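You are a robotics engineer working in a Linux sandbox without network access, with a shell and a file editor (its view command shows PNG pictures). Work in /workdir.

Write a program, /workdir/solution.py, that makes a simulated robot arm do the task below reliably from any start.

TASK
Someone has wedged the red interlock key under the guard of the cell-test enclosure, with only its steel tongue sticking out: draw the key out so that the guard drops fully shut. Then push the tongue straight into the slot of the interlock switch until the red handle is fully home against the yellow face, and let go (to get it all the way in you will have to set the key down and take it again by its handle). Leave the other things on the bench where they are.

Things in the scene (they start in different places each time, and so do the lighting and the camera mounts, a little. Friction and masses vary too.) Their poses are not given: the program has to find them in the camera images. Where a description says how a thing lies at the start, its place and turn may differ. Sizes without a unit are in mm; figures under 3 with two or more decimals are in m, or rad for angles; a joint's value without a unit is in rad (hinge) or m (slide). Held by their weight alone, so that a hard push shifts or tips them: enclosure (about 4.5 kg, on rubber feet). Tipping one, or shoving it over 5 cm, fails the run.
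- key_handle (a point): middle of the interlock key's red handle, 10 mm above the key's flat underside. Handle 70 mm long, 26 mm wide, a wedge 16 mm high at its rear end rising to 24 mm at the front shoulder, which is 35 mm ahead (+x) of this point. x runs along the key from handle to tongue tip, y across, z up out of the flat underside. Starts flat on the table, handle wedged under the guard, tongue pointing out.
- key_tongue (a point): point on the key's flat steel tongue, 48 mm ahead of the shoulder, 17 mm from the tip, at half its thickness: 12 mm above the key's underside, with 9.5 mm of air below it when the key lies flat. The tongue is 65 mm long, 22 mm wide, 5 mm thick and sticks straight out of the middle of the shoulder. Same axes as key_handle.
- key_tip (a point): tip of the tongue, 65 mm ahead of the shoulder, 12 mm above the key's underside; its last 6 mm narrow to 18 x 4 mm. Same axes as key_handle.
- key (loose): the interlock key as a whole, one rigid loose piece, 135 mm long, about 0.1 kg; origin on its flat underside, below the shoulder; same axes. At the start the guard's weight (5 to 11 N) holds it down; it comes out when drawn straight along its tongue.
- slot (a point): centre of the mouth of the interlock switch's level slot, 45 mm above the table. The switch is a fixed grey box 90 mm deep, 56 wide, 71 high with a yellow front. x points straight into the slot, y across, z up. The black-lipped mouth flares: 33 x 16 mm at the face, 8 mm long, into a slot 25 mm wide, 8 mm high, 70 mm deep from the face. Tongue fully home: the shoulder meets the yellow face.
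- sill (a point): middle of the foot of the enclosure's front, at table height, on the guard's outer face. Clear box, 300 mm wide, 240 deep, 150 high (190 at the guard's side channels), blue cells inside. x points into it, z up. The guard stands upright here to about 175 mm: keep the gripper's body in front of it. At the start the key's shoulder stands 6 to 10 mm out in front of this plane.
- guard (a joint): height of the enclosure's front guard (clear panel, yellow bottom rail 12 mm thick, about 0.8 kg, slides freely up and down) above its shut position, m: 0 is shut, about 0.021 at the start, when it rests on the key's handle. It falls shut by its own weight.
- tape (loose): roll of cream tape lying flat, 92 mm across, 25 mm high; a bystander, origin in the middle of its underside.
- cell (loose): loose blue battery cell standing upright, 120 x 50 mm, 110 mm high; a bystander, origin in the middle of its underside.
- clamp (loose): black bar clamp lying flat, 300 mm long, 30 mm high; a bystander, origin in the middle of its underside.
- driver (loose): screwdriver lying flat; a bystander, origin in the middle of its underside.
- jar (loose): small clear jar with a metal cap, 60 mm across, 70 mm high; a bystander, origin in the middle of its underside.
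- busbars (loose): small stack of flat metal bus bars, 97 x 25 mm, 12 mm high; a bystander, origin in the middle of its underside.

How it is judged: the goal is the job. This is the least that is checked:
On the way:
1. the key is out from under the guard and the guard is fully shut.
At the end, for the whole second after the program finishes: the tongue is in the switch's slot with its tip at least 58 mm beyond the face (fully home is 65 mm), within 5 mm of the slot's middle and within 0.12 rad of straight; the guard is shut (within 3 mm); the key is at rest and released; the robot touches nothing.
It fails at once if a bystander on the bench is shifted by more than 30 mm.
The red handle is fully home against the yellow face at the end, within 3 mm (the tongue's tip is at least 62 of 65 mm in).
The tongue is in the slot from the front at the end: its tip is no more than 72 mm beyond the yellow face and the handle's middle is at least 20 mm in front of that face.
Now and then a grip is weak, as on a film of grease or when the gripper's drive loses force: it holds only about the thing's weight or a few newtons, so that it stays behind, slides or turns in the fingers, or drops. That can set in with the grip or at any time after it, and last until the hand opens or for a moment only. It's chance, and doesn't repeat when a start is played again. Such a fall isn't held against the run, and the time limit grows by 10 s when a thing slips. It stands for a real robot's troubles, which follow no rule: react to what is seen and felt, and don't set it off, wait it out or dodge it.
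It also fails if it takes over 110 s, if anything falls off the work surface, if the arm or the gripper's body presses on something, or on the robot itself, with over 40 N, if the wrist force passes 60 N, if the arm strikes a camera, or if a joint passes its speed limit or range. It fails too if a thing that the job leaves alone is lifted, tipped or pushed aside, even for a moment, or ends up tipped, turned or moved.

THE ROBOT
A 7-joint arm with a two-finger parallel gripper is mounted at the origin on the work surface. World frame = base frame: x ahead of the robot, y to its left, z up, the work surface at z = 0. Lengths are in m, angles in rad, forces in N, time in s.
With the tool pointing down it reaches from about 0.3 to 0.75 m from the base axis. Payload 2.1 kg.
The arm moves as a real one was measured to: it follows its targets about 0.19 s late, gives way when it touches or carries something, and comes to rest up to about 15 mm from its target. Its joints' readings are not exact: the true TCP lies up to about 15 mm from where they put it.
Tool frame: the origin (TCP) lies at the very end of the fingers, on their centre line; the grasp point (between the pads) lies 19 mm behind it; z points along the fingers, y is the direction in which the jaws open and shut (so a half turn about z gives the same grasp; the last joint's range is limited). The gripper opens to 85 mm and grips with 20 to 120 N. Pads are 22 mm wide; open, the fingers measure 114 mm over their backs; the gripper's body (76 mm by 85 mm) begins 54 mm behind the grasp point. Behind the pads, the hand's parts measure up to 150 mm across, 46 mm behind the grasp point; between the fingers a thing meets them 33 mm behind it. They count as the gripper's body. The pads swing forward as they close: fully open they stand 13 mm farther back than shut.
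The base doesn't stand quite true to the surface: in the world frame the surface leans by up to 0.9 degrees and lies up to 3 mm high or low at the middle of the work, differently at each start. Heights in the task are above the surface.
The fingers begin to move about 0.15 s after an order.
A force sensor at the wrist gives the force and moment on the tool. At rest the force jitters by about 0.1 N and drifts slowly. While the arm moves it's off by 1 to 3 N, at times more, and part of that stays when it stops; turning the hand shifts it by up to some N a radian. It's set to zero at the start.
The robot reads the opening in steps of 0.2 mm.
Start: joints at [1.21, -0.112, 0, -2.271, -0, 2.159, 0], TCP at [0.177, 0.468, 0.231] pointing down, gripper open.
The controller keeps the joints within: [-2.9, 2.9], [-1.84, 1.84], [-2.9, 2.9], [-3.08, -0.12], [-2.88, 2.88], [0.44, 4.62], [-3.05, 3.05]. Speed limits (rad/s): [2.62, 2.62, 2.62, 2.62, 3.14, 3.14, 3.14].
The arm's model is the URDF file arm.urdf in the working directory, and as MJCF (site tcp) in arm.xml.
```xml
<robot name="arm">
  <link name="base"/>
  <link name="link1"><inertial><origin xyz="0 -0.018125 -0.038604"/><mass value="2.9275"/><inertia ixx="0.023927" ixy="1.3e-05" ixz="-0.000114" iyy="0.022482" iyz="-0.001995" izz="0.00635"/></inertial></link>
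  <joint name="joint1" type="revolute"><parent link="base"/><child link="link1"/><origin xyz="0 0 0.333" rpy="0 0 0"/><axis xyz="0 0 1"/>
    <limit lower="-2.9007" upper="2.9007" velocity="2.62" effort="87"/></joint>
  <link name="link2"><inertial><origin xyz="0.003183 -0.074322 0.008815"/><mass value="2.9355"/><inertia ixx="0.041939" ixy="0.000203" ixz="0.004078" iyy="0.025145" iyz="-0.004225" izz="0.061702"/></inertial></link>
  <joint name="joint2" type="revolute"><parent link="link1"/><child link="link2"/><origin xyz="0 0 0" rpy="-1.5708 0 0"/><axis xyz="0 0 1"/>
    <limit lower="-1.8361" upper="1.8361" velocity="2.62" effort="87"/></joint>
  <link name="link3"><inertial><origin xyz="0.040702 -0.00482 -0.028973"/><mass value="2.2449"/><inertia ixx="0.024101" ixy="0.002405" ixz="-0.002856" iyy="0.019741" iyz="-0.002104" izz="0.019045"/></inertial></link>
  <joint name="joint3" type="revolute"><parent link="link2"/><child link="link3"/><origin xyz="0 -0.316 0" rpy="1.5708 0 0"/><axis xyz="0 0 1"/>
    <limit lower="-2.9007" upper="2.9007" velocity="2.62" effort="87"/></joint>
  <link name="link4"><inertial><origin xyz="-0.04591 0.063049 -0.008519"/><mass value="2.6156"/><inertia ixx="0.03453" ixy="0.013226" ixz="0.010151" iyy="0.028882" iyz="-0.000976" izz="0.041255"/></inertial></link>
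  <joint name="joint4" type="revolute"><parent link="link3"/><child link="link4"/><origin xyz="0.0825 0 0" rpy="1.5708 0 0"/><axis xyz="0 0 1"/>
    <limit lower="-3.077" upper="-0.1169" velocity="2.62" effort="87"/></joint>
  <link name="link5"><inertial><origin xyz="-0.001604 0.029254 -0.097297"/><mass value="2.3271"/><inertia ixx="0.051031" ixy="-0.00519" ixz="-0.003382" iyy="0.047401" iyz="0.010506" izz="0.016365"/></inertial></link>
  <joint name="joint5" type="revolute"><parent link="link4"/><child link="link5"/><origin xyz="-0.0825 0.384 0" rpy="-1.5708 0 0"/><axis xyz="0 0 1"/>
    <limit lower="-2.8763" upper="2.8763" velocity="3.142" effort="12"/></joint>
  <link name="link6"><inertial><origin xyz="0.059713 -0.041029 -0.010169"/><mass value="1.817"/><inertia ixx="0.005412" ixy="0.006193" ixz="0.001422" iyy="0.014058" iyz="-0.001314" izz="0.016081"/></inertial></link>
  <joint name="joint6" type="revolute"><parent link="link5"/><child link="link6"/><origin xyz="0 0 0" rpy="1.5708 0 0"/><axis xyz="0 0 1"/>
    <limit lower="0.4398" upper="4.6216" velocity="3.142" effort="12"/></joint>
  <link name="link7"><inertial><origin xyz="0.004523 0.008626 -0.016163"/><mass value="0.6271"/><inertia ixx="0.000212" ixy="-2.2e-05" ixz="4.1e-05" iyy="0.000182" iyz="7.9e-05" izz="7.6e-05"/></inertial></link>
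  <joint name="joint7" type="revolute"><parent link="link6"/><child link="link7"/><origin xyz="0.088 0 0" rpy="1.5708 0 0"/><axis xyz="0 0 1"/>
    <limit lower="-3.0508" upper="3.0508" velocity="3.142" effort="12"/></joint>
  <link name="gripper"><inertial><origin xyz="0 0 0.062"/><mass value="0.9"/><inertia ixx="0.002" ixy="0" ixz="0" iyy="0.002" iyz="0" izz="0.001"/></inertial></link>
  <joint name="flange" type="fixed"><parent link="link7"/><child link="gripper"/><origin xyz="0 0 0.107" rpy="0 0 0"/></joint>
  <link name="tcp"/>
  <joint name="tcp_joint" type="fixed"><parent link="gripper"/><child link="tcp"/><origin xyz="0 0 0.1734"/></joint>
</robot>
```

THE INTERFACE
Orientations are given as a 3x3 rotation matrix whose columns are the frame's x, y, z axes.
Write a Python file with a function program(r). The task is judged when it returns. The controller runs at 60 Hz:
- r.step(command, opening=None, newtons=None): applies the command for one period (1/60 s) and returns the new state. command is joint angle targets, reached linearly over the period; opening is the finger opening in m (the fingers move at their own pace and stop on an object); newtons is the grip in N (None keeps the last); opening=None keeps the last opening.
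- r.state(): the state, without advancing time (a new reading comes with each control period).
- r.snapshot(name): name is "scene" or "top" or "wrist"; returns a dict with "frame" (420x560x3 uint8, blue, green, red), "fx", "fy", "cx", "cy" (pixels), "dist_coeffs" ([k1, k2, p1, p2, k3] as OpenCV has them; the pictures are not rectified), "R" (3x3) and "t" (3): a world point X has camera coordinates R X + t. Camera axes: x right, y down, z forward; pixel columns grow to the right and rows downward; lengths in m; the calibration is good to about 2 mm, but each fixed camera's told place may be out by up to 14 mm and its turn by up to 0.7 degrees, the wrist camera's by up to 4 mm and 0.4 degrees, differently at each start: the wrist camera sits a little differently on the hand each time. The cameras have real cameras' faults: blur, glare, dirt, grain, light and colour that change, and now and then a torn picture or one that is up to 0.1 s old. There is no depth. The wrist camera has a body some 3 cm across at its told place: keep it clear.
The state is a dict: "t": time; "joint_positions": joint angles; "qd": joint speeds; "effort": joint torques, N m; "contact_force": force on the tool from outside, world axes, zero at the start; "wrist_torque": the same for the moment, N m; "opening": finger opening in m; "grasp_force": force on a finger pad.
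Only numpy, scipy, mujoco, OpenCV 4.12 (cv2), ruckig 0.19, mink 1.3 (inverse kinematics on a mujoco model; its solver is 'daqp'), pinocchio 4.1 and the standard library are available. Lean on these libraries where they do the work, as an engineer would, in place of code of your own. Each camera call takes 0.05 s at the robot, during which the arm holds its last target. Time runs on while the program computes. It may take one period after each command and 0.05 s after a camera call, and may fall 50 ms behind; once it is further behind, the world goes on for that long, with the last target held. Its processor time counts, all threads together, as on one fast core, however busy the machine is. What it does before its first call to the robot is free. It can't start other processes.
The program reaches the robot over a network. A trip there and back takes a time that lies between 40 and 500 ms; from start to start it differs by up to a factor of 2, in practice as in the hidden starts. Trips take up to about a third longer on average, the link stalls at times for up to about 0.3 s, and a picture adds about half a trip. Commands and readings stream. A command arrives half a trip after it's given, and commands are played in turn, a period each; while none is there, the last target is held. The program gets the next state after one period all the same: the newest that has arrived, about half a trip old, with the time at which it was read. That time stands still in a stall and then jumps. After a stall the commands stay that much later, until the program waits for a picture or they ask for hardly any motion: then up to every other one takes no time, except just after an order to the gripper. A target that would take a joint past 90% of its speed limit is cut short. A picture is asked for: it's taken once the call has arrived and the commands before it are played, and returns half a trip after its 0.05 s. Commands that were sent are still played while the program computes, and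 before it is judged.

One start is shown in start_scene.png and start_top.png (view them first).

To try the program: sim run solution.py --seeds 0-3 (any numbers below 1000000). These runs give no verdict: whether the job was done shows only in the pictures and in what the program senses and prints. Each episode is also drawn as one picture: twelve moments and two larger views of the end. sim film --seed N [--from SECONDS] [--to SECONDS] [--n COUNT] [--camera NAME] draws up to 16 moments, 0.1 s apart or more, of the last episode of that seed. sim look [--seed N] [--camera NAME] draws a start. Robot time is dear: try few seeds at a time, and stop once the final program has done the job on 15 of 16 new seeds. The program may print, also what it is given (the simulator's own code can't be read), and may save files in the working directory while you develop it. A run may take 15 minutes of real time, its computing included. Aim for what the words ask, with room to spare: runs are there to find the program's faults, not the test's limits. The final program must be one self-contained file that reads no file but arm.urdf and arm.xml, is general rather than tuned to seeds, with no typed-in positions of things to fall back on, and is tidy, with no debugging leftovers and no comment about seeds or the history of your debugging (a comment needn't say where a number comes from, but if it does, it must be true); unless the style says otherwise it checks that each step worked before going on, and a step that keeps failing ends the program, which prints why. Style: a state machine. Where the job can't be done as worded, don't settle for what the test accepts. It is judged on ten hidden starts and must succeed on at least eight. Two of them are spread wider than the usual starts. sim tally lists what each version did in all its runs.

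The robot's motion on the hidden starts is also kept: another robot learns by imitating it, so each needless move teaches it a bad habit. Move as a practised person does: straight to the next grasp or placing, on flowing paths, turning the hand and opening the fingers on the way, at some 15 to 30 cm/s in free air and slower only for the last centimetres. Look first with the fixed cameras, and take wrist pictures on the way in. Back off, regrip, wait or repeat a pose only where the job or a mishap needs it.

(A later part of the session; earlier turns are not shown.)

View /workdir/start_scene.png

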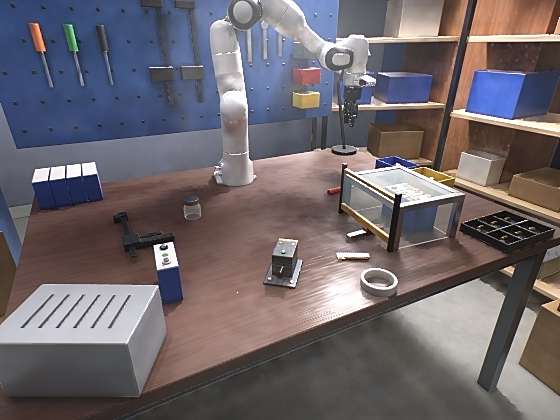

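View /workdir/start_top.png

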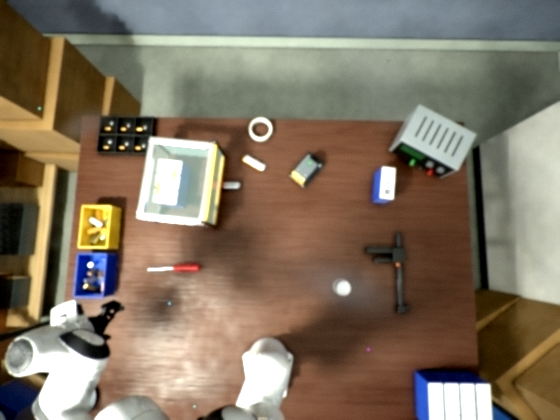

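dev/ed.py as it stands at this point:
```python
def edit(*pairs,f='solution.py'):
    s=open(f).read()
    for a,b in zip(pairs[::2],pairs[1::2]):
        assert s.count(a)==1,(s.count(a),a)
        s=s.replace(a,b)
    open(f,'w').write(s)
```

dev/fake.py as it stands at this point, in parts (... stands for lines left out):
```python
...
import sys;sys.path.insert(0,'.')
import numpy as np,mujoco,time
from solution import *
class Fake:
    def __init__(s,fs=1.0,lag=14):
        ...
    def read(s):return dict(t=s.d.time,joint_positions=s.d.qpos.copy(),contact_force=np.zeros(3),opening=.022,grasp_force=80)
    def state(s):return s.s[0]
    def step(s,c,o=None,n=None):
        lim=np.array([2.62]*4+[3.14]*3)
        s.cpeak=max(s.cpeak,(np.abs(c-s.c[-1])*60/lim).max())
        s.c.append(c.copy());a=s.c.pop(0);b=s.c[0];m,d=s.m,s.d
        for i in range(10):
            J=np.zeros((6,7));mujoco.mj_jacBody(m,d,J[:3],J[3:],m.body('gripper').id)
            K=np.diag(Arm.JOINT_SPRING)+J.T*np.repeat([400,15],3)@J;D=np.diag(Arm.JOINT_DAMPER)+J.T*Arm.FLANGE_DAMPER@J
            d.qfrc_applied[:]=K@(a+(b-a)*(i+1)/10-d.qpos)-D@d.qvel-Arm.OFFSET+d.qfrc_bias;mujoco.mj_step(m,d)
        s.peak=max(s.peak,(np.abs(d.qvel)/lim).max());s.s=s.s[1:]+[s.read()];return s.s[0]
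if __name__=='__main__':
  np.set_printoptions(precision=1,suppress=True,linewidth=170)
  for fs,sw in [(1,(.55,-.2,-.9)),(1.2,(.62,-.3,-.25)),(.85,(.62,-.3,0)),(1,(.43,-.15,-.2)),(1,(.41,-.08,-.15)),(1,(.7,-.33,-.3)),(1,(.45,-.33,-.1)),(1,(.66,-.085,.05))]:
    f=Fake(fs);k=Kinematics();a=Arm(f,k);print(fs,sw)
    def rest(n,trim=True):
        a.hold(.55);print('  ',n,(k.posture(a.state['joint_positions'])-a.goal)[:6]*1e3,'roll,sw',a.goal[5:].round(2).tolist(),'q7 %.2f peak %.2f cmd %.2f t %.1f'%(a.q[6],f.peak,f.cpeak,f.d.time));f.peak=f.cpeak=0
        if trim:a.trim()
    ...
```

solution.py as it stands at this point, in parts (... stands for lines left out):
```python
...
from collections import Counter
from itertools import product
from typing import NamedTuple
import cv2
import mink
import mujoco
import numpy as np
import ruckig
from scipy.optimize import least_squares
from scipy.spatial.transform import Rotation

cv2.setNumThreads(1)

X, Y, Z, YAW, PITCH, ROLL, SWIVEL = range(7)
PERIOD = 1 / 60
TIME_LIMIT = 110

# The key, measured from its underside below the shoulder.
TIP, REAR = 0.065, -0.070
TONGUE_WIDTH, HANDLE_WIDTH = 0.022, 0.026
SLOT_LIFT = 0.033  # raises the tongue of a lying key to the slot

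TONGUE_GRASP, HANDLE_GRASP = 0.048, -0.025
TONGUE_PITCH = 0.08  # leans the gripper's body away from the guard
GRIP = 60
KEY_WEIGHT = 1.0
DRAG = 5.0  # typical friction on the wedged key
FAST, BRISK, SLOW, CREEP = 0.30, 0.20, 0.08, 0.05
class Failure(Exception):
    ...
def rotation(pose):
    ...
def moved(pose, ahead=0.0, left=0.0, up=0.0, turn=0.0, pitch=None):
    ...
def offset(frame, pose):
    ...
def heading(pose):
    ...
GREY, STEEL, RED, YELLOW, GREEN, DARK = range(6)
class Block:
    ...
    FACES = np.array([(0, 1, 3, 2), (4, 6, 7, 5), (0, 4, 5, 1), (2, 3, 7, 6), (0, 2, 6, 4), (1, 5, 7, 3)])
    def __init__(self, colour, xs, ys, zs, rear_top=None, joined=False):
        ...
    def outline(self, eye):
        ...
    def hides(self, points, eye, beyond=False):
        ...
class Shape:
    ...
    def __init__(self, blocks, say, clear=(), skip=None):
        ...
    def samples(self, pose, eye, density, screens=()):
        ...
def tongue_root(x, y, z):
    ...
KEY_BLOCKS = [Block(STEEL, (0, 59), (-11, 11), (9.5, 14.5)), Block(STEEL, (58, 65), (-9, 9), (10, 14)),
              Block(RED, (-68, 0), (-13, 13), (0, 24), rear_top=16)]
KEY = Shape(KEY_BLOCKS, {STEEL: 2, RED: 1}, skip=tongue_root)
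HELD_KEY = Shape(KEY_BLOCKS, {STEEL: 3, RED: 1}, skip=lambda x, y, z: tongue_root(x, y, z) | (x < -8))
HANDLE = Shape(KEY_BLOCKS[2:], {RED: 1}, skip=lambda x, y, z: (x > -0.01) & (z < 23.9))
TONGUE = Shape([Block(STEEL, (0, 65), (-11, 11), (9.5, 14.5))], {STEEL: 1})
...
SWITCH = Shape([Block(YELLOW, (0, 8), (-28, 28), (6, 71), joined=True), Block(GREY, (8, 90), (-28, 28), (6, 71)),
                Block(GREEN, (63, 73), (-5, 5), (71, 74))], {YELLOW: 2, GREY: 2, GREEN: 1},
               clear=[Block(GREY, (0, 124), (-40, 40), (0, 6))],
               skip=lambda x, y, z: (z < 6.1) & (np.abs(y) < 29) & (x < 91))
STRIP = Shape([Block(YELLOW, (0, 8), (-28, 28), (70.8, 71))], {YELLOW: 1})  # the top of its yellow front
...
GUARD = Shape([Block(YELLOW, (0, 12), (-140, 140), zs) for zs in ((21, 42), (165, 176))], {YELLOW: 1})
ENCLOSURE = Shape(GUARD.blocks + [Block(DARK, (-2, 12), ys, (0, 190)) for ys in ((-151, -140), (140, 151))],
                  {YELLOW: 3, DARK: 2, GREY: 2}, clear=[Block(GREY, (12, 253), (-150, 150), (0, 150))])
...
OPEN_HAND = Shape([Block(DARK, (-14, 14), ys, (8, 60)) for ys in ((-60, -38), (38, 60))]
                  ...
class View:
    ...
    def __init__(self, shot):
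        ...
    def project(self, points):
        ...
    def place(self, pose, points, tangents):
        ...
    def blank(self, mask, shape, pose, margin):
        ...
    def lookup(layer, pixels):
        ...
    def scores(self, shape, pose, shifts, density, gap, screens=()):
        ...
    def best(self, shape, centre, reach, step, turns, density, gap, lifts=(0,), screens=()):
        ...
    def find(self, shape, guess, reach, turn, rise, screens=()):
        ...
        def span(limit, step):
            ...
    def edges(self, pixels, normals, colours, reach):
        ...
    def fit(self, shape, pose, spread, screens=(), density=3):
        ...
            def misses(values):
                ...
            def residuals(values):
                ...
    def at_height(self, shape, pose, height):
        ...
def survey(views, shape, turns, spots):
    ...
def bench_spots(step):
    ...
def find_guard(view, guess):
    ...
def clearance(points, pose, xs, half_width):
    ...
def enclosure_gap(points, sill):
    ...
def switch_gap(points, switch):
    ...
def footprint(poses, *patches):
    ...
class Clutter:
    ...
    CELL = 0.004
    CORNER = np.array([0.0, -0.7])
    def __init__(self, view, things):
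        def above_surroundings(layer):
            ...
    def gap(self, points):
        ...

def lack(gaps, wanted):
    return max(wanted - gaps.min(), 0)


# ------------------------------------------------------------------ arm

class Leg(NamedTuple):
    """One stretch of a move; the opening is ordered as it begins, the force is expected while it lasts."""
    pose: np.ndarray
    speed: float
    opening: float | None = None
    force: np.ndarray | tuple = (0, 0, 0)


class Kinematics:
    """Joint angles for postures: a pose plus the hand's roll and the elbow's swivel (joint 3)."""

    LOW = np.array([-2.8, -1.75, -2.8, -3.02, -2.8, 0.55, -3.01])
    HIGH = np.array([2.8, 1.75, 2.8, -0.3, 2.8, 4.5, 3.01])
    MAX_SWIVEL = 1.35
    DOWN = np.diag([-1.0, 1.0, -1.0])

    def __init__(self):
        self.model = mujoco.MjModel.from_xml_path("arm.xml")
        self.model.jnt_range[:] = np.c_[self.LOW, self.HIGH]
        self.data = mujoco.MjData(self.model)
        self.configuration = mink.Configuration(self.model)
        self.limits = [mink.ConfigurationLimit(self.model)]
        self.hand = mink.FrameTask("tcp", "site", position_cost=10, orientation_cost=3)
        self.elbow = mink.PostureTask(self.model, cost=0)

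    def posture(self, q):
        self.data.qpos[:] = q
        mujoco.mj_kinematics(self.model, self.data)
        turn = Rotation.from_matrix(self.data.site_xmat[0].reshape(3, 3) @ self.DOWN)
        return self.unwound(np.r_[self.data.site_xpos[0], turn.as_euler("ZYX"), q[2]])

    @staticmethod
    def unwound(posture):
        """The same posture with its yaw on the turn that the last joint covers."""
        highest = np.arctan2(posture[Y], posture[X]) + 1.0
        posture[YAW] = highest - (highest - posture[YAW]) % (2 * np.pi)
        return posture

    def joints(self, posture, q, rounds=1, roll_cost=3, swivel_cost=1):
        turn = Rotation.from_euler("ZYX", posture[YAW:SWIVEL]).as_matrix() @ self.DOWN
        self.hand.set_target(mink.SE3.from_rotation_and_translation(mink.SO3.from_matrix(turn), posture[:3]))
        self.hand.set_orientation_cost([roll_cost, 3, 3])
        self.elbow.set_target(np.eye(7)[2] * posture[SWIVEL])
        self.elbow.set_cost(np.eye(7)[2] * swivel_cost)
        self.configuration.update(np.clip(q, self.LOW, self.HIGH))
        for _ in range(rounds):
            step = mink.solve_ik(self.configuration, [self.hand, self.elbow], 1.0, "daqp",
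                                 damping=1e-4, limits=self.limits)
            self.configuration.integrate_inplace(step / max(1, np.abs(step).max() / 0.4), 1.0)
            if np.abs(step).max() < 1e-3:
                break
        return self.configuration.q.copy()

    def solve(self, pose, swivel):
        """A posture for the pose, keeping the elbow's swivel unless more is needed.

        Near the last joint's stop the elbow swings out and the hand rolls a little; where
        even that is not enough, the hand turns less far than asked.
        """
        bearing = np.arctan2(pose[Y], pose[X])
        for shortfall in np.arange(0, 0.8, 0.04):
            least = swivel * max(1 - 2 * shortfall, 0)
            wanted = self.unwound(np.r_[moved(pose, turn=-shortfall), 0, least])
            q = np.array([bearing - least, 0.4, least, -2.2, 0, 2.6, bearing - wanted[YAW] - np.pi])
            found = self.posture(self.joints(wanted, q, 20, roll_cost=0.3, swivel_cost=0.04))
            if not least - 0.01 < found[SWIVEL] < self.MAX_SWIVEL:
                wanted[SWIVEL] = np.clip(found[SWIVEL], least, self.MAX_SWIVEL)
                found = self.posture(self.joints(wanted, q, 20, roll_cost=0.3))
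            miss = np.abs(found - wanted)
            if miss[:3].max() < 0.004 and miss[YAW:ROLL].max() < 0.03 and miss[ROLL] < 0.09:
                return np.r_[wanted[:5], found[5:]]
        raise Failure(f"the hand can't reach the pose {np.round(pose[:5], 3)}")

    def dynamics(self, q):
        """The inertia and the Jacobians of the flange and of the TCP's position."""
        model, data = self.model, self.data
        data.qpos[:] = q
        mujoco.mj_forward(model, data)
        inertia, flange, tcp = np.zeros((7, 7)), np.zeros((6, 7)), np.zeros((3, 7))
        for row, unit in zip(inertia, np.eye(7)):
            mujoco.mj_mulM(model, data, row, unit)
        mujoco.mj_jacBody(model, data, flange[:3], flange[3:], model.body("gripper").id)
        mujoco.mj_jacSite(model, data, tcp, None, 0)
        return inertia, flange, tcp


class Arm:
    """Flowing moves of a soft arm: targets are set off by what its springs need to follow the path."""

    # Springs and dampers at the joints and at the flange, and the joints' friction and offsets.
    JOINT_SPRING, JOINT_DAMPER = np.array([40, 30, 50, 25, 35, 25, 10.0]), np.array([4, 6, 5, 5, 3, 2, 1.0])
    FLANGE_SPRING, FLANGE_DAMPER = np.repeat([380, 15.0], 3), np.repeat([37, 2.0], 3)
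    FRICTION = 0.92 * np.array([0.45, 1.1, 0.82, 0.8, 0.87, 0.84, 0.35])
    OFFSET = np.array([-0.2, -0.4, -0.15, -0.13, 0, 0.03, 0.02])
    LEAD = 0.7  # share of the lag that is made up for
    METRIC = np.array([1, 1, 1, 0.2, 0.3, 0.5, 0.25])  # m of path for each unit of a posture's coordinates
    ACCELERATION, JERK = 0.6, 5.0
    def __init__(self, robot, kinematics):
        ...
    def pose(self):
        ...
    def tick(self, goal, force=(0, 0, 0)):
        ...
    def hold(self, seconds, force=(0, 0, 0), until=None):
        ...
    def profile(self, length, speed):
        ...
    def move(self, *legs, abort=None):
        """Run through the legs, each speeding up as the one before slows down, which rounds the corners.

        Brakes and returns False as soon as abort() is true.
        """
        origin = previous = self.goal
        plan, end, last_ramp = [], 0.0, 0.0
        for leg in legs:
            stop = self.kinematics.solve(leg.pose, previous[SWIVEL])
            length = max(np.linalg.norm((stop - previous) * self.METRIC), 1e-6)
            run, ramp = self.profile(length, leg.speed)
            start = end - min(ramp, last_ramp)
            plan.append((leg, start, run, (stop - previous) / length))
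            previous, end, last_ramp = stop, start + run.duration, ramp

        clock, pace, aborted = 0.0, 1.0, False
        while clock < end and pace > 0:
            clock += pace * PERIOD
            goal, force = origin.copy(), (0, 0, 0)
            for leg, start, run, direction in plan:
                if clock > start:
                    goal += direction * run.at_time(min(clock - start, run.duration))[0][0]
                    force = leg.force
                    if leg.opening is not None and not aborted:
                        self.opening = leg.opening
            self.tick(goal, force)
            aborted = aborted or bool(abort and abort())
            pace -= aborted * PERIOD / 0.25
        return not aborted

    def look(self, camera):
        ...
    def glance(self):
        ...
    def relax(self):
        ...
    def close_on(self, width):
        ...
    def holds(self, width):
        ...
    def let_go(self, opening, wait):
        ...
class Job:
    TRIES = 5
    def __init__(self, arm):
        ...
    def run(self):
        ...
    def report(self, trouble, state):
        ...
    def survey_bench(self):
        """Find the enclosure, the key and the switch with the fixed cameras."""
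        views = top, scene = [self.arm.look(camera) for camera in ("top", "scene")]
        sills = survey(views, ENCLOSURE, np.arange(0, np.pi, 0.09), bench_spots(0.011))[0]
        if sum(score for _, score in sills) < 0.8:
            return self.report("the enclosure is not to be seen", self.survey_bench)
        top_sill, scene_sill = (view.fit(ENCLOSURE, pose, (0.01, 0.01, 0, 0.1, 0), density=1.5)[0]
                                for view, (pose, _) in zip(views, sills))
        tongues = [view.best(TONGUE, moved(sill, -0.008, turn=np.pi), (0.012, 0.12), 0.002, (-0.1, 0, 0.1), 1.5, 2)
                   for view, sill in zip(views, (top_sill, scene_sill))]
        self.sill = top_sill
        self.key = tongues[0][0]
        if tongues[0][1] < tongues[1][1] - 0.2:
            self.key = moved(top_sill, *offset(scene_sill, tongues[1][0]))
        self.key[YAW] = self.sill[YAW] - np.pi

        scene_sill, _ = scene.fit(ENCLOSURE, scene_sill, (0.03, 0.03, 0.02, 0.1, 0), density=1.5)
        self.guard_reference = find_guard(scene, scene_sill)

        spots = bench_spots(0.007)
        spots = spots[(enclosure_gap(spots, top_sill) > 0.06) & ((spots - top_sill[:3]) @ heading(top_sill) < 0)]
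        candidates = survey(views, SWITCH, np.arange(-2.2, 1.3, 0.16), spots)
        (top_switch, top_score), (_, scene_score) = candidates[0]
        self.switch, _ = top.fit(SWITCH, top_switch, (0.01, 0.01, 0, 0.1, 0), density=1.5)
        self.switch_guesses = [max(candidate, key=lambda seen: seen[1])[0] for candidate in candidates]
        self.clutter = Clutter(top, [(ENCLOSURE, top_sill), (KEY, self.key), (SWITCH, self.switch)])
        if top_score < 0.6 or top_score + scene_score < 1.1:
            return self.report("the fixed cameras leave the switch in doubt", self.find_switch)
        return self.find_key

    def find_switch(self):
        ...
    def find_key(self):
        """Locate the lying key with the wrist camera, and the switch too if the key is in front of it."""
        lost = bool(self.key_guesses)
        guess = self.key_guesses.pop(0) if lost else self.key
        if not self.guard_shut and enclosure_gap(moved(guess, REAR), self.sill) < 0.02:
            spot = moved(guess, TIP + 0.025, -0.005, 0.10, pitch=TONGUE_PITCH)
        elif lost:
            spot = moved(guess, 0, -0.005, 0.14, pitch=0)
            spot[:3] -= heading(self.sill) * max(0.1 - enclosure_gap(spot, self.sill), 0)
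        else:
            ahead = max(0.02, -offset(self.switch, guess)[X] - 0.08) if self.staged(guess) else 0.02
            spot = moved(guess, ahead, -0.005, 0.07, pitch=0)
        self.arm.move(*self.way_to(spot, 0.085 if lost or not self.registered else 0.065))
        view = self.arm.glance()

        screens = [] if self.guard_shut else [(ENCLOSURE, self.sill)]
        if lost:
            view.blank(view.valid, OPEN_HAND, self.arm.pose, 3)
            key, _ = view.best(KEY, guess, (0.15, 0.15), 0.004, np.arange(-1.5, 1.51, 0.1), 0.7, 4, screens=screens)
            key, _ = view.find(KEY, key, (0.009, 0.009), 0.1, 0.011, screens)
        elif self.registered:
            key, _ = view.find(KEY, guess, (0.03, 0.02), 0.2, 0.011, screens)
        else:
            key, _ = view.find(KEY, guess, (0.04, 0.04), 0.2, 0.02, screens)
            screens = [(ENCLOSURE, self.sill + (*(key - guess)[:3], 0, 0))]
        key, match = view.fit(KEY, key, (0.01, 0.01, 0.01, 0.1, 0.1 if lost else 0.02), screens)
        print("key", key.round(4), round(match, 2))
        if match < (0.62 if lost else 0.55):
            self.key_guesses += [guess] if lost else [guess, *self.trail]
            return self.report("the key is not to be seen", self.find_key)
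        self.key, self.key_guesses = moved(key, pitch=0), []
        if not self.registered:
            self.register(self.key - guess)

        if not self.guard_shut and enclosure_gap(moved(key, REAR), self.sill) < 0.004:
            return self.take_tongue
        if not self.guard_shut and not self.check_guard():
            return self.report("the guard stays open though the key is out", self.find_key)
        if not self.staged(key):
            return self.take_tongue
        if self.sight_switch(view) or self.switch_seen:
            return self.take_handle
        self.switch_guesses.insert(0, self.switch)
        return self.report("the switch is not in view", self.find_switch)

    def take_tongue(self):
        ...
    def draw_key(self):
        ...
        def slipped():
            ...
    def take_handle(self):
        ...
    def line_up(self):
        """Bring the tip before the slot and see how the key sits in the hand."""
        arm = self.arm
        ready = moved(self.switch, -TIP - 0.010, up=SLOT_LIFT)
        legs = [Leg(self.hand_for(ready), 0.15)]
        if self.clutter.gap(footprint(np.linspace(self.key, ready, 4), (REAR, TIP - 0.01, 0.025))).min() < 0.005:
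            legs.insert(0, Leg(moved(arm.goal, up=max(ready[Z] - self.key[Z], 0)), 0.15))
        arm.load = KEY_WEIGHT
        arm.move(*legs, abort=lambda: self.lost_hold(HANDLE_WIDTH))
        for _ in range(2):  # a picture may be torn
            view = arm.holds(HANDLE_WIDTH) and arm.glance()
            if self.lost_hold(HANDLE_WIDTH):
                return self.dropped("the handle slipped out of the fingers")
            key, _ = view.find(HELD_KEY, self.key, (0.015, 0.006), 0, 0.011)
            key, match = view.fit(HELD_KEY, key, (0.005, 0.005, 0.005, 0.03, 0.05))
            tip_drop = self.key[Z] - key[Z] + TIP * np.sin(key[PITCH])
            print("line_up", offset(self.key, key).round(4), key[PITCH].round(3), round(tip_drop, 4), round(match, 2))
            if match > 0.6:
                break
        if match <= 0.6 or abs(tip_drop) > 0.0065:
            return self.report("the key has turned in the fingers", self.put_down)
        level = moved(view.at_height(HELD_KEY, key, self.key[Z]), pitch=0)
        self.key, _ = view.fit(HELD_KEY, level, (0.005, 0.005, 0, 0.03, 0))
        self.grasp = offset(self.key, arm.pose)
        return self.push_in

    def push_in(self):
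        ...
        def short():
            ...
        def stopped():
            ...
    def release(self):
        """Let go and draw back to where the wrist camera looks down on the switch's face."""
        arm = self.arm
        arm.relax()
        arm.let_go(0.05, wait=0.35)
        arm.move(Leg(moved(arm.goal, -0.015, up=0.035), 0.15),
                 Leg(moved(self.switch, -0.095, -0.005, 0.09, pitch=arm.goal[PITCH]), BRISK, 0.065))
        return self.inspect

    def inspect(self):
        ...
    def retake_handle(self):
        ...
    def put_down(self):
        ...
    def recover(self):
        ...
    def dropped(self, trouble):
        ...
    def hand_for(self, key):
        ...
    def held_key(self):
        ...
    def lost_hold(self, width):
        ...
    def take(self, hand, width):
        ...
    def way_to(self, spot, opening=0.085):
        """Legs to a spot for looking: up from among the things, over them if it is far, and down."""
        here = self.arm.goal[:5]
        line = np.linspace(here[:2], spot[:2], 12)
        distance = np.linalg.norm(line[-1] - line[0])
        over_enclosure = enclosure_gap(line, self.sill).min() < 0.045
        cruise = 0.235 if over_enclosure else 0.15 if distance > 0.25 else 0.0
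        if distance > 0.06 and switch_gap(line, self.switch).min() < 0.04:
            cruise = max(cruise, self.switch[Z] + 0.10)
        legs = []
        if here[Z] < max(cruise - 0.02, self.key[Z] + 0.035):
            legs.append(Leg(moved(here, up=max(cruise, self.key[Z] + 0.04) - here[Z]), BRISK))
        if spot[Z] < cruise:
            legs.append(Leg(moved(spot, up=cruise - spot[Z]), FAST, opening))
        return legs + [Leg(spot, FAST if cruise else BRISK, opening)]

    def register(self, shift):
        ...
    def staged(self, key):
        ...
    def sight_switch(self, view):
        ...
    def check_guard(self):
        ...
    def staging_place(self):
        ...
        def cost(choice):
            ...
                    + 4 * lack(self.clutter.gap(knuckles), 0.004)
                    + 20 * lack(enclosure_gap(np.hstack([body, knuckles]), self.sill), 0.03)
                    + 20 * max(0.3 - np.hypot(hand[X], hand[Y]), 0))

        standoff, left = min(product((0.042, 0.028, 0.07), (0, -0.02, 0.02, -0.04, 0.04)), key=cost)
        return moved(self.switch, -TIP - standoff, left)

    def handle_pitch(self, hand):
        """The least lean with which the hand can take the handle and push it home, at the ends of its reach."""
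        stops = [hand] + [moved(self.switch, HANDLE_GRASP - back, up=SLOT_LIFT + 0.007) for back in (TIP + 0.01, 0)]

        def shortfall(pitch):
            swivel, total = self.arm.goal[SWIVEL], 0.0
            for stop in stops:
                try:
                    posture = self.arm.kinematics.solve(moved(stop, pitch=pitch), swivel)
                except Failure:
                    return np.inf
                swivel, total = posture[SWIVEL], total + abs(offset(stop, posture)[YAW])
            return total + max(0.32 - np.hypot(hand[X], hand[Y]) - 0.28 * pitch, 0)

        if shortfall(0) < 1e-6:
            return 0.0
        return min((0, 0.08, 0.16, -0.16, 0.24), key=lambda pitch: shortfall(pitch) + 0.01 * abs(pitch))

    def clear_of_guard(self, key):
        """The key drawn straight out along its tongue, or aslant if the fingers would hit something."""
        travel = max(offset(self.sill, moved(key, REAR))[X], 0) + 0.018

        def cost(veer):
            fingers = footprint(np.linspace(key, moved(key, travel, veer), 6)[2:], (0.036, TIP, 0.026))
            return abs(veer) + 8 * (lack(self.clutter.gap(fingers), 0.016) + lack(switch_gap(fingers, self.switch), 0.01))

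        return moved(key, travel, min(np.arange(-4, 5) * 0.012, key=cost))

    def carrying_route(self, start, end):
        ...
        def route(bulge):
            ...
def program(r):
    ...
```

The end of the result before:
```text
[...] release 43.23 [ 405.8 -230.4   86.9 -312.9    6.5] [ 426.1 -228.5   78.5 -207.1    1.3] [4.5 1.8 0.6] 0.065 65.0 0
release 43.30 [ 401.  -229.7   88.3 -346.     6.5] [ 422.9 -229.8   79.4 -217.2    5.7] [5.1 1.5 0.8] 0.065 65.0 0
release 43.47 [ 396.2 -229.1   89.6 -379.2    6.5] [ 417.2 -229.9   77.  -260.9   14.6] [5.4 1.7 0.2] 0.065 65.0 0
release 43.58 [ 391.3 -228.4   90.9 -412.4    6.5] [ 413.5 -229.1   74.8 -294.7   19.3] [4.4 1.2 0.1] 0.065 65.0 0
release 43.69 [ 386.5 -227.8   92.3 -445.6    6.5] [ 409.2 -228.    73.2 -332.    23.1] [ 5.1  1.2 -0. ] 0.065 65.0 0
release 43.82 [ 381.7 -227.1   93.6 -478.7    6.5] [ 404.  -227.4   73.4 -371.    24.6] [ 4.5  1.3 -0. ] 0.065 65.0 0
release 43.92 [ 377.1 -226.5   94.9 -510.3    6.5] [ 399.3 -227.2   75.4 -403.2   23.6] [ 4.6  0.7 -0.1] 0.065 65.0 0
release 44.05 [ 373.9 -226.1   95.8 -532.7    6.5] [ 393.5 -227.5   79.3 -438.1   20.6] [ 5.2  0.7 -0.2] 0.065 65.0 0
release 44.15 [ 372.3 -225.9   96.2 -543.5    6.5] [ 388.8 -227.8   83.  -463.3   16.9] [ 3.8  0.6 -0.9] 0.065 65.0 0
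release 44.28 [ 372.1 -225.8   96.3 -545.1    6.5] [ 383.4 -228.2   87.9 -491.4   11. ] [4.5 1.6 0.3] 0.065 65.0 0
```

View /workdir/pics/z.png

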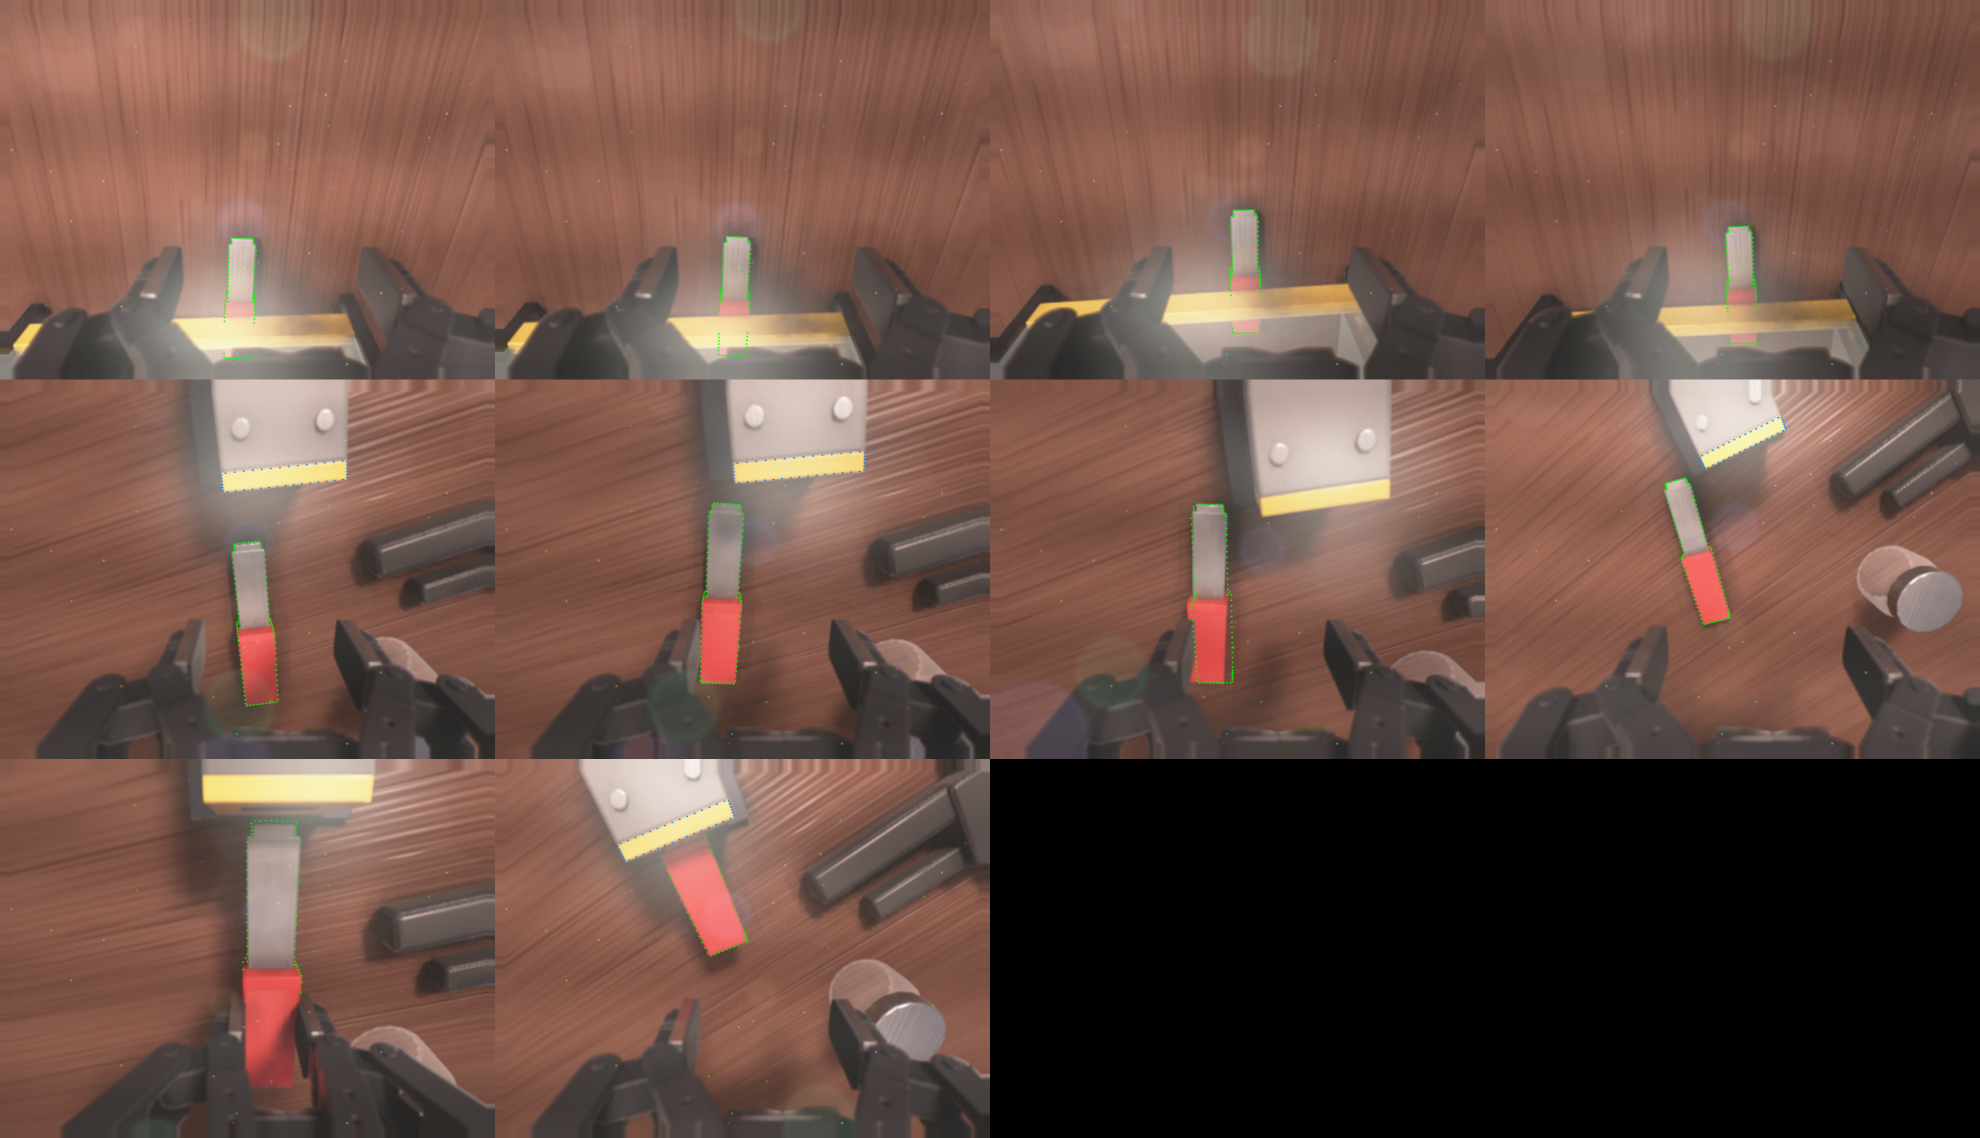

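```bash
cd /workdir; python - <<'E'
import sys;sys.path.insert(0,'dev')
from ed import edit
s=open('solution.py').read()
def between(a,b,new):
    global s
    i=s.index(a);j=s.index(b,i);s=s[:i]+new+s[j:]
between("class Leg(NamedTuple)","    def dynamics",'''class Leg(NamedTuple):
    """One stretch of a move."""
    pose: np.ndarray
    speed: float
    opening: float | None = None  # ordered as the leg begins
    force: np.ndarray | tuple = (0, 0, 0)  # expected to be needed while it lasts
    loose: bool = False  # the yaw may fall short to spare the arm a contortion


class Kinematics:
    """A posture is the hand's pose, its roll and the seven joint angles that go with them."""

    LOW = np.array([-2.8, -1.75, -2.8, -3.02, -2.8, 0.55, -3.01])
    HIGH = np.array([2.8, 1.75, 2.8, -0.3, 2.8, 4.5, 3.01])
    DOWN = np.diag([-1.0, 1.0, -1.0])

    def __init__(self):
        self.model = mujoco.MjModel.from_xml_path("arm.xml")
        self.model.jnt_range[:] = np.c_[self.LOW, self.HIGH]
        self.data = mujoco.MjData(self.model)
        self.configuration = mink.Configuration(self.model)
        self.limits = [mink.ConfigurationLimit(self.model)]
        self.hand = mink.FrameTask("tcp", "site", position_cost=10, orientation_cost=3)
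        self.stay = mink.PostureTask(self.model, cost=0)

    def posture(self, q):
        self.data.qpos[:] = q
        mujoco.mj_kinematics(self.model, self.data)
        x, y, z = self.data.site_xpos[0]
        yaw, pitch, roll = Rotation.from_matrix(self.data.site_xmat[0].reshape(3, 3) @ self.DOWN).as_euler("ZYX")
        highest = np.arctan2(y, x) + 1.0  # the yaw is counted on the turn that the last joint covers
        return np.r_[x, y, z, highest - (highest - yaw) % (2 * np.pi), pitch, roll, q]

    def joints(self, posture, q, rounds=1, turn_costs=(3, 3, 3), joint_costs=(0.03, 0.03, 0.1, 0.03, 0.03, 0.03, 0.03)):
        """Joint angles, improved from q, that put the hand as in the posture and stay near its joints."""
        turn = Rotation.from_euler("ZYX", posture[YAW:ROLL + 1]).as_matrix() @ self.DOWN
        self.hand.set_target(mink.SE3.from_rotation_and_translation(mink.SO3.from_matrix(turn), posture[:3]))
        self.hand.set_orientation_cost(turn_costs)
        self.stay.set_target(posture[JOINTS])
        self.stay.set_cost(joint_costs)
        self.configuration.update(np.clip(q, self.LOW, self.HIGH))
        for _ in range(rounds):
            step = mink.solve_ik(self.configuration, [self.hand, self.stay], 1.0, "daqp",
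                                 damping=1e-4, limits=self.limits)
            self.configuration.integrate_inplace(step / max(1, np.abs(step).max() / 0.3), 1.0)
            if np.abs(step).max() < 1e-3:
                break
        return self.configuration.q.copy()

    def solve(self, pose, previous, loose=False):
        """The posture for a pose that follows on from the previous one.

        The elbow stays as it is until the last joint nears its stop. Then it swings out, and the
        hand may roll a little, as far as the slot's play allows.
        """
        wanted = np.r_[pose[:5], 0, previous[JOINTS]]
        elbow_only = (0, 0, 0.04, 0, 0.005, 0, 0)
        q = self.joints(wanted, previous[JOINTS], 30, (0.3, 3, 0.1 if loose else 3), elbow_only)
        if abs(self.posture(q)[ROLL]) > 0.05 and not loose:
            q = self.joints(wanted, q + (-0.5, 0, 0.5, 0, 0, 0, 0), 40, (1, 3, 3), elbow_only)
        found = self.posture(q)
        *shift, turn = np.abs(offset(wanted, found))
        if max(shift) > 0.004 or abs(found[ROLL]) > 0.08 or turn > (0.8 if loose else 0.03):
            raise Failure(f"the hand can't reach the pose {np.round(pose[:5], 3)}")
        return found

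''')
between("    def handle_pitch","    def clear_of_guard",'''    def handle_pitch(self, hand):
        """The lean with which the hand can take the handle and push it home; upright but at the ends of its reach."""
        stops = [hand] + [moved(self.switch, HANDLE_GRASP - back, up=SLOT_LIFT + 0.007) for back in (TIP + 0.01, 0)]

        def effort(pitch):
            postures = [self.arm.goal]
            try:
                for stop in stops:
                    postures.append(self.arm.kinematics.solve(moved(stop, pitch=pitch), postures[-1]))
            except Failure:
                return np.inf
            return np.abs(np.diff(postures, axis=0)[:, JOINTS]).max(1).sum() + 2 * abs(pitch)

        return 0.0 if effort(0) < 1.5 else min((0, 0.08, 0.16, -0.16, 0.24), key=effort)

''')
open('solution.py','w').write(s)
edit("X, Y, Z, YAW, PITCH, ROLL, SWIVEL = range(7)\n","X, Y, Z, YAW, PITCH, ROLL = range(6)\nJOINTS = slice(6, 13)\n",
"    METRIC = np.array([1, 1, 1, 0.2, 0.3, 0.5, 0.25])  # m of path for each unit of a posture's coordinates\n    ACCELERATION, JERK = 0.6, 5.0",
"    METRIC = np.array([1, 1, 1, 0.2, 0.3, 0.3])  # m of path for each unit of the hand's coordinates\n    ACCELERATION, JERK, JOINT_SPEED = 0.6, 5.0, 1.1",
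'''            stop = self.kinematics.solve(leg.pose, previous[SWIVEL])
            length = max(np.linalg.norm((stop - previous) * self.METRIC), 1e-6)
            run, ramp = self.profile(length, leg.speed)
''','''            stop = self.kinematics.solve(leg.pose, previous, leg.loose)
            swing = np.abs(stop - previous)[JOINTS].max() + 1e-6
            length = max(np.linalg.norm((stop - previous)[:6] * self.METRIC), 0.12 * swing)
            run, ramp = self.profile(length, min(leg.speed, self.JOINT_SPEED * length / swing))
''',
'''Leg(moved(arm.goal, -0.015, up=0.035), 0.15),
                 Leg(moved(self.switch, -0.095, -0.005, 0.09, pitch=arm.goal[PITCH]), BRISK, 0.065))''',
'''Leg(moved(arm.goal, -0.015, up=0.035), 0.15),
                 Leg(moved(self.switch, -0.095, -0.005, 0.09, pitch=arm.goal[PITCH]), BRISK, 0.065, loose=True))''',
"- here[Z]), BRISK))","- here[Z]), BRISK, loose=True))",
"up=cruise - spot[Z]), FAST, opening))","up=cruise - spot[Z]), FAST, opening, loose=True))",
"FAST if cruise else BRISK, opening)]","FAST if cruise else BRISK, opening, loose=True)]",
'''        if lost:
            view.blank(view.valid, OPEN_HAND, self.arm.pose, 3)
            key, _''','''        if lost:
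            key, _''',
'''        self.arm.move(*self.way_to(spot, 0.085 if lost or not self.registered else 0.065))
        view = self.arm.glance()
''','''        wide = lost or not self.registered
        self.arm.move(*self.way_to(spot, 0.085 if wide else 0.065))
        view = self.arm.glance()
        if wide:
            view.blank(view.valid, OPEN_HAND, self.arm.pose, 3)
''',
"(0.62 if lost else 0.55)","(0.62 if lost else 0.5)",
'''        self.sill = top_sill
        self.key = tongues[0][0]
        if tongues[0][1] < tongues[1][1] - 0.2:
            self.key = moved(top_sill, *offset(scene_sill, tongues[1][0]))
        self.key[YAW] = self.sill[YAW] - np.pi
''','''        (top_key, top_score), (scene_key, scene_score) = tongues
        along_sill = offset(top_sill, top_key)[Y] if top_score > scene_score - 0.2 else offset(scene_sill, scene_key)[Y]
        self.sill, self.key = top_sill, moved(top_sill, -STANDOUT, along_sill, turn=-np.pi)
''',"moved(sill, -0.008, turn=np.pi)","moved(sill, -STANDOUT, turn=np.pi)",
"SLOT_LIFT = 0.033","STANDOUT = 0.008  # of the wedged key's shoulder from the guard\nSLOT_LIFT = 0.033",
"if match > 0.6:\n                break\n        if match <= 0.6 or","if match > 0.6:\n                break\n        if match < 0.4 or",
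)
s=open('dev/fake.py').read();s=s[:s.index("if __name__")]
s+='''
def trial(i):
    rng=np.random.default_rng(i)
    hard=[(.443,-.251,-.19),(.43,-.15,-.2),(.41,-.08,-.15),(.7,-.33,-.3),(.45,-.33,-.1),(.4,-.11,-.13),(.45,-.17,-.06),(.42,-.25,-.11),(.62,-.3,0),(.69,-.32,-.04),(.55,-.2,-.9),(.4,-.18,-.21)]
    sw=hard[i] if i<len(hard) else (rng.uniform(.39,.72),rng.uniform(-.35,-.05),rng.uniform(-.7,0))
    f=Fake(rng.uniform(.9,1.15));k=Kinematics();a=Arm(f,k);out=[];ik=[0];G=[];ot=a.tick;dev=[0]
    def tick(g,force=(0,0,0)):
        ot(g,force);ik[0]=max(ik[0],np.linalg.norm(k.posture(a.q)[:3]-g[:3]));G.append(g[:3])
        dev[0]=max(dev[0],np.linalg.norm(np.array(G[-60:])-k.posture(f.d.qpos)[:3],axis=1).min())
    a.tick=tick
    def rest(n,trim=True):
        t=f.d.time;a.hold(.55);e=(k.posture(a.state['joint_positions'])-a.goal)
        out.append('%s %.1fs e%.0f d%.0f r%.2f q3 %.1f'%(n,t-rest.t,np.linalg.norm(e[:3])*1e3,dev[0]*1e3,a.goal[5],a.q[2]));rest.t=f.d.time;rest.d=max(rest.d,dev[0]);dev[0]=0
        if trim:a.bias=a.bias+.7*a.stiffness@(a.q-a.state['joint_positions'])
    rest.t=rest.d=0
    key=np.array([rng.uniform(.42,.72),rng.uniform(.05,.3),0,rng.uniform(-1.9,-1.3),0]);S=np.array([*sw[:2],0,sw[2],0]);p=0
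    try:
        a.move(Leg(moved(key,.09,up=.235,pitch=.08),.3,loose=True),Leg(moved(key,.09,up=.1,pitch=.08),.3,loose=True));rest('look')
        a.move(Leg(moved(key,.048,up=.03,pitch=.08),.2),Leg(moved(key,.048,up=.003,pitch=.08),.08));a.hold(.5)
        a.move(Leg(moved(key,.128,up=.003,pitch=.08),.08),Leg(moved(key,.128,up=.02,pitch=.08),.2),Leg(moved(S,-.06,up=.02,pitch=.08),.2),Leg(moved(S,-.06,up=.003,pitch=.08),.08));rest('down',False)
        a.move(Leg(moved(S,-.06,up=.04,pitch=.08),.2,loose=True),Leg(moved(S,-.08,up=.07),.2,loose=True));rest('look%.2f'%(a.goal[3]-S[3]))
        j=Job(a);j.switch=S;S[4]=p=j.handle_pitch(moved(S,-.132,up=.007))
        a.move(Leg(moved(S,-.132,up=.035),.2),Leg(moved(S,-.132,up=.007),.08));rest('handle',False)
        a.move(Leg(moved(S,-.1,up=.04),.15));rest('ready')
        a.move(Leg(moved(S,-.025,up=.04),.05));rest('home')
        a.move(Leg(moved(S,-.04,up=.075),.15),Leg(moved(S,-.095,up=.09),.2,loose=True));rest('back%.2f'%(a.goal[3]-S[3]))
    except Failure as e:out.append(str(e))
    if i<len(hard) or rest.d>.006 or f.peak>.5 or len(out)<7 or 'reach' in out[-1]:
        print(np.round(sw,2),'p',p,'ik %.1f peak %.2f cmd %.2f |'%(ik[0]*1e3,f.peak,f.cpeak),' | '.join(out[1:]),flush=True)
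if __name__=='__main__':
    from multiprocessing import Pool
    Pool(4).map(trial,range(100),1)
'''
open('dev/fake.py','w').write(s)
E
OMP_NUM_THREADS=1 python dev/fake.py
```

```text
[ 0.7  -0.33 -0.3 ] p 0.0 ik 0.0 peak 0.31 cmd 0.38 | down 6.3s e0 d3 r-0.00 q3 0.6 | look-0.00 1.0s e1 d3 r-0.00 q3 0.6 | handle 1.1s e1 d1 r0.00 q3 0.6 | ready 0.7s e1 d1 r-0.00 q3 0.6 | home 1.7s e1 d1 r-0.00 q3 0.6 | back-0.00 1.1s e1 d2 r-0.00 q3 0.7
[ 0.44 -0.25 -0.19] p 0 ik 0.0 peak 0.43 cmd 0.75 | down 5.7s e0 d2 r0.00 q3 0.8 | look-0.01 1.1s e1 d3 r0.00 q3 1.5 | handle 1.8s e1 d2 r0.00 q3 1.4 | ready 0.7s e2 d4 r-0.00 q3 1.4 | home 1.7s e1 d2 r0.00 q3 1.4 | back0.00 1.1s e1 d4 r0.00 q3 1.6
[ 0.41 -0.08 -0.15] p 0.24 ik 0.1 peak 0.73 cmd 2.34 | down 6.0s e1 d3 r0.00 q3 1.0 | look-0.00 1.8s e1 d6 r0.00 q3 1.6 | handle 1.3s e0 d2 r-0.00 q3 1.4 | ready 0.7s e1 d3 r0.00 q3 1.5 | home 1.7s e0 d2 r0.00 q3 1.5 | back0.00 1.2s e1 d4 r0.00 q3 1.7
[ 0.43 -0.15 -0.2 ] p 0.24 ik 99.2 peak 6.48 cmd 81.76 | down 5.9s e2 d2 r0.00 q3 0.9 | look-0.27 1.2s e1 d5 r-0.07 q3 0.6 | handle 2.6s e350 d397 r-0.00 q3 -1.7 | ready 0.8s e18 d374 r0.00 q3 -1.6 | home 1.7s e10 d12 r0.00 q3 -1.5 | back0.00 1.1s e5 d10 r0.00 q3 -1.4
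[ 0.45 -0.33 -0.1 ] p 0.0 ik 0.0 peak 0.28 cmd 0.56 | down 6.8s e1 d2 r0.00 q3 1.1 | look-0.02 1.0s e2 d3 r-0.00 q3 1.4 | handle 1.2s e1 d2 r0.00 q3 1.4 | ready 0.7s e2 d4 r-0.00 q3 1.4 | home 1.7s e1 d2 r0.00 q3 1.4 | back-0.01 1.1s e2 d3 r-0.00 q3 1.5
[ 0.45 -0.17 -0.06] p 0 ik 0.1 peak 0.56 cmd 1.37 | down 5.6s e1 d2 r0.00 q3 1.0 | look0.00 1.1s e1 d5 r0.00 q3 1.6 | handle 2.2s e1 d3 r-0.00 q3 1.4 | ready 0.9s e1 d4 r0.00 q3 1.5 | home 1.7s e0 d2 r0.00 q3 1.5 | back0.00 1.2s e1 d4 r0.00 q3 1.7
[ 0.4  -0.11 -0.13] p 0.24 ik 0.0 peak 0.45 cmd 0.87 | down 6.6s e1 d2 r0.00 q3 1.2 | look-0.00 1.6s e1 d4 r0.00 q3 1.6 | handle 1.3s e2 d2 r-0.00 q3 1.4 | ready 0.7s e1 d2 r0.00 q3 1.5 | home 1.7s e0 d2 r0.00 q3 1.5 | back0.00 1.2s e1 d4 r0.00 q3 1.7
[ 0.42 -0.25 -0.11] p 0 ik 0.0 peak 0.43 cmd 0.76 | down 6.6s e1 d2 r0.00 q3 1.0 | look0.00 1.0s e1 d3 r0.00 q3 1.5 | handle 2.0s e1 d2 r0.00 q3 1.4 | ready 0.8s e1 d4 r0.00 q3 1.5 | home 1.7s e1 d2 r0.00 q3 1.4 | back0.00 1.2s e1 d4 r0.00 q3 1.6
[ 0.62 -0.3   0.  ] p 0.0 ik 0.0 peak 0.41 cmd 0.47 | down 6.0s e1 d2 r-0.00 q3 1.1 | look-0.02 1.0s e2 d3 r-0.00 q3 1.2 | handle 1.1s e1 d1 r0.00 q3 1.2 | ready 0.7s e2 d2 r-0.00 q3 1.2 | home 1.7s e1 d2 r0.00 q3 1.2 | back-0.01 1.1s e2 d2 r-0.00 q3 1.3
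[ 0.55 -0.2  -0.9 ] p 0.0 ik 0.0 peak 0.28 cmd 0.33 | down 5.4s e1 d3 r-0.00 q3 -0.0 | look0.00 1.0s e2 d3 r0.00 q3 -0.0 | handle 1.1s e2 d2 r-0.00 q3 -0.0 | ready 0.7s e1 d1 r0.00 q3 -0.0 | home 1.7s e1 d2 r0.00 q3 -0.0 | back-0.00 1.1s e1 d2 r0.00 q3 -0.0
[ 0.69 -0.32 -0.04] p -0.16 ik 0.0 peak 0.34 cmd 0.37 | down 6.1s e1 d3 r-0.02 q3 1.4 | look-0.00 1.0s e1 d2 r-0.00 q3 1.5 | handle 1.2s e2 d3 r0.00 q3 1.4 | ready 0.7s e2 d2 r-0.00 q3 1.5 | home 1.7s e2 d2 r-0.00 q3 1.5 | back-0.00 1.1s e2 d3 r-0.00 q3 1.5
[ 0.4  -0.18 -0.21] p 0.08 ik 0.1 peak 0.46 cmd 1.48 | down 6.2s e1 d3 r0.00 q3 1.1 | look0.00 1.6s e1 d5 r0.00 q3 1.6 | handle 1.7s e0 d3 r-0.00 q3 1.5 | ready 0.9s e0 d3 r0.00 q3 1.6 | home 2.1s e0 d1 r0.00 q3 1.5 | back0.00 1.2s e1 d4 r0.00 q3 1.7
[ 0.41 -0.2  -0.34] p 0.24 ik 4.1 peak 3.15 cmd 11.19 | down 5.2s e1 d2 r0.00 q3 0.8 | look-0.25 1.1s e1 d3 r-0.06 q3 0.6 | handle 4.6s e1 d4 r-0.00 q3 -1.7 | ready 0.9s e1 d5 r0.00 q3 -1.6 | home 1.7s e1 d1 r0.00 q3 -1.6 | back0.00 1.1s e1 d4 r0.00 q3 -1.5
[ 0.43 -0.27 -0.42] p 0.0 ik 4.3 peak 2.33 cmd 66.19 | down 6.1s e1 d3 r-0.00 q3 0.5 | look-0.20 1.1s e1 d3 r-0.05 q3 0.7 | handle 2.4s e2 d24 r-0.00 q3 1.4 | ready 0.7s e1 d4 r-0.00 q3 1.4 | home 1.7s e1 d2 r0.00 q3 1.4 | back0.00 1.1s e2 d4 r0.00 q3 1.6
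[ 0.63 -0.34 -0.01] p 0 ik 0.0 peak 0.29 cmd 0.29 | the hand can't reach the pose [ 0.57  -0.344  0.02  -0.013  0.08 ]
[ 0.41 -0.19 -0.44] p 0.0 ik 4.2 peak 2.75 cmd 3.47 | down 6.1s e1 d2 r-0.01 q3 0.3 | look-0.12 1.0s e1 d2 r-0.03 q3 0.2 | handle 1.2s e0 d1 r-0.03 q3 -0.1 | ready 0.7s e1 d1 r-0.04 q3 -0.2 | home 2.1s e0 d3 r-0.01 q3 0.6 | back-0.00 2.0s e0 d4 r0.00 q3 -0.7
[ 0.69 -0.33 -0.05] p 0 ik 0.0 peak 0.33 cmd 0.33 | the hand can't reach the pose [ 0.634 -0.325  0.02  -0.054  0.08 ]
[ 0.4  -0.21 -0.38] p 0.24 ik 130.7 peak 6.36 cmd 81.76 | down 6.3s e1 d3 r0.00 q3 0.8 | look-0.23 1.1s e1 d3 r-0.06 q3 0.5 | handle 2.6s e330 d358 r-0.00 q3 -1.7 | ready 0.8s e18 d381 r0.00 q3 -1.6 | home 1.7s e9 d11 r0.00 q3 -1.5 | back0.00 1.1s e6 d9 r0.00 q3 -1.4
[ 0.46 -0.14 -0.22] p 0.24 ik 56.9 peak 6.97 cmd 81.76 | down 5.6s e1 d2 r-0.01 q3 0.4 | look-0.17 1.0s e1 d3 r-0.04 q3 0.4 | handle 2.0s e1 d129 r0.00 q3 1.2 | ready 0.7s e1 d2 r-0.00 q3 1.2 | home 1.7s e1 d2 r0.00 q3 1.2 | back0.00 1.1s e1 d3 r0.00 q3 1.6
[ 0.48 -0.08 -0.13] p 0.16 ik 6.1 peak 3.62 cmd 12.67 | down 5.9s e1 d2 r-0.01 q3 0.3 | look-0.13 1.0s e1 d2 r-0.03 q3 0.4 | handle 2.4s e0 d6 r0.00 q3 1.3 | ready 0.7s e1 d2 r-0.00 q3 1.3 | home 1.7s e1 d2 r0.00 q3 1.3 | back0.00 1.1s e1 d4 r0.00 q3 1.6
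[ 0.47 -0.11 -0.19] p 0.0 ik 2.9 peak 2.24 cmd 64.53 | down 5.2s e1 d2 r-0.01 q3 0.4 | look-0.14 1.0s e1 d2 r-0.03 q3 0.4 | handle 2.8s e0 d3 r-0.03 q3 0.3 | ready 0.7s e1 d1 r-0.07 q3 0.1 | home 1.7s e1 d1 r-0.03 q3 0.4 | back0.00 2.1s e1 d25 r0.00 q3 1.7
```

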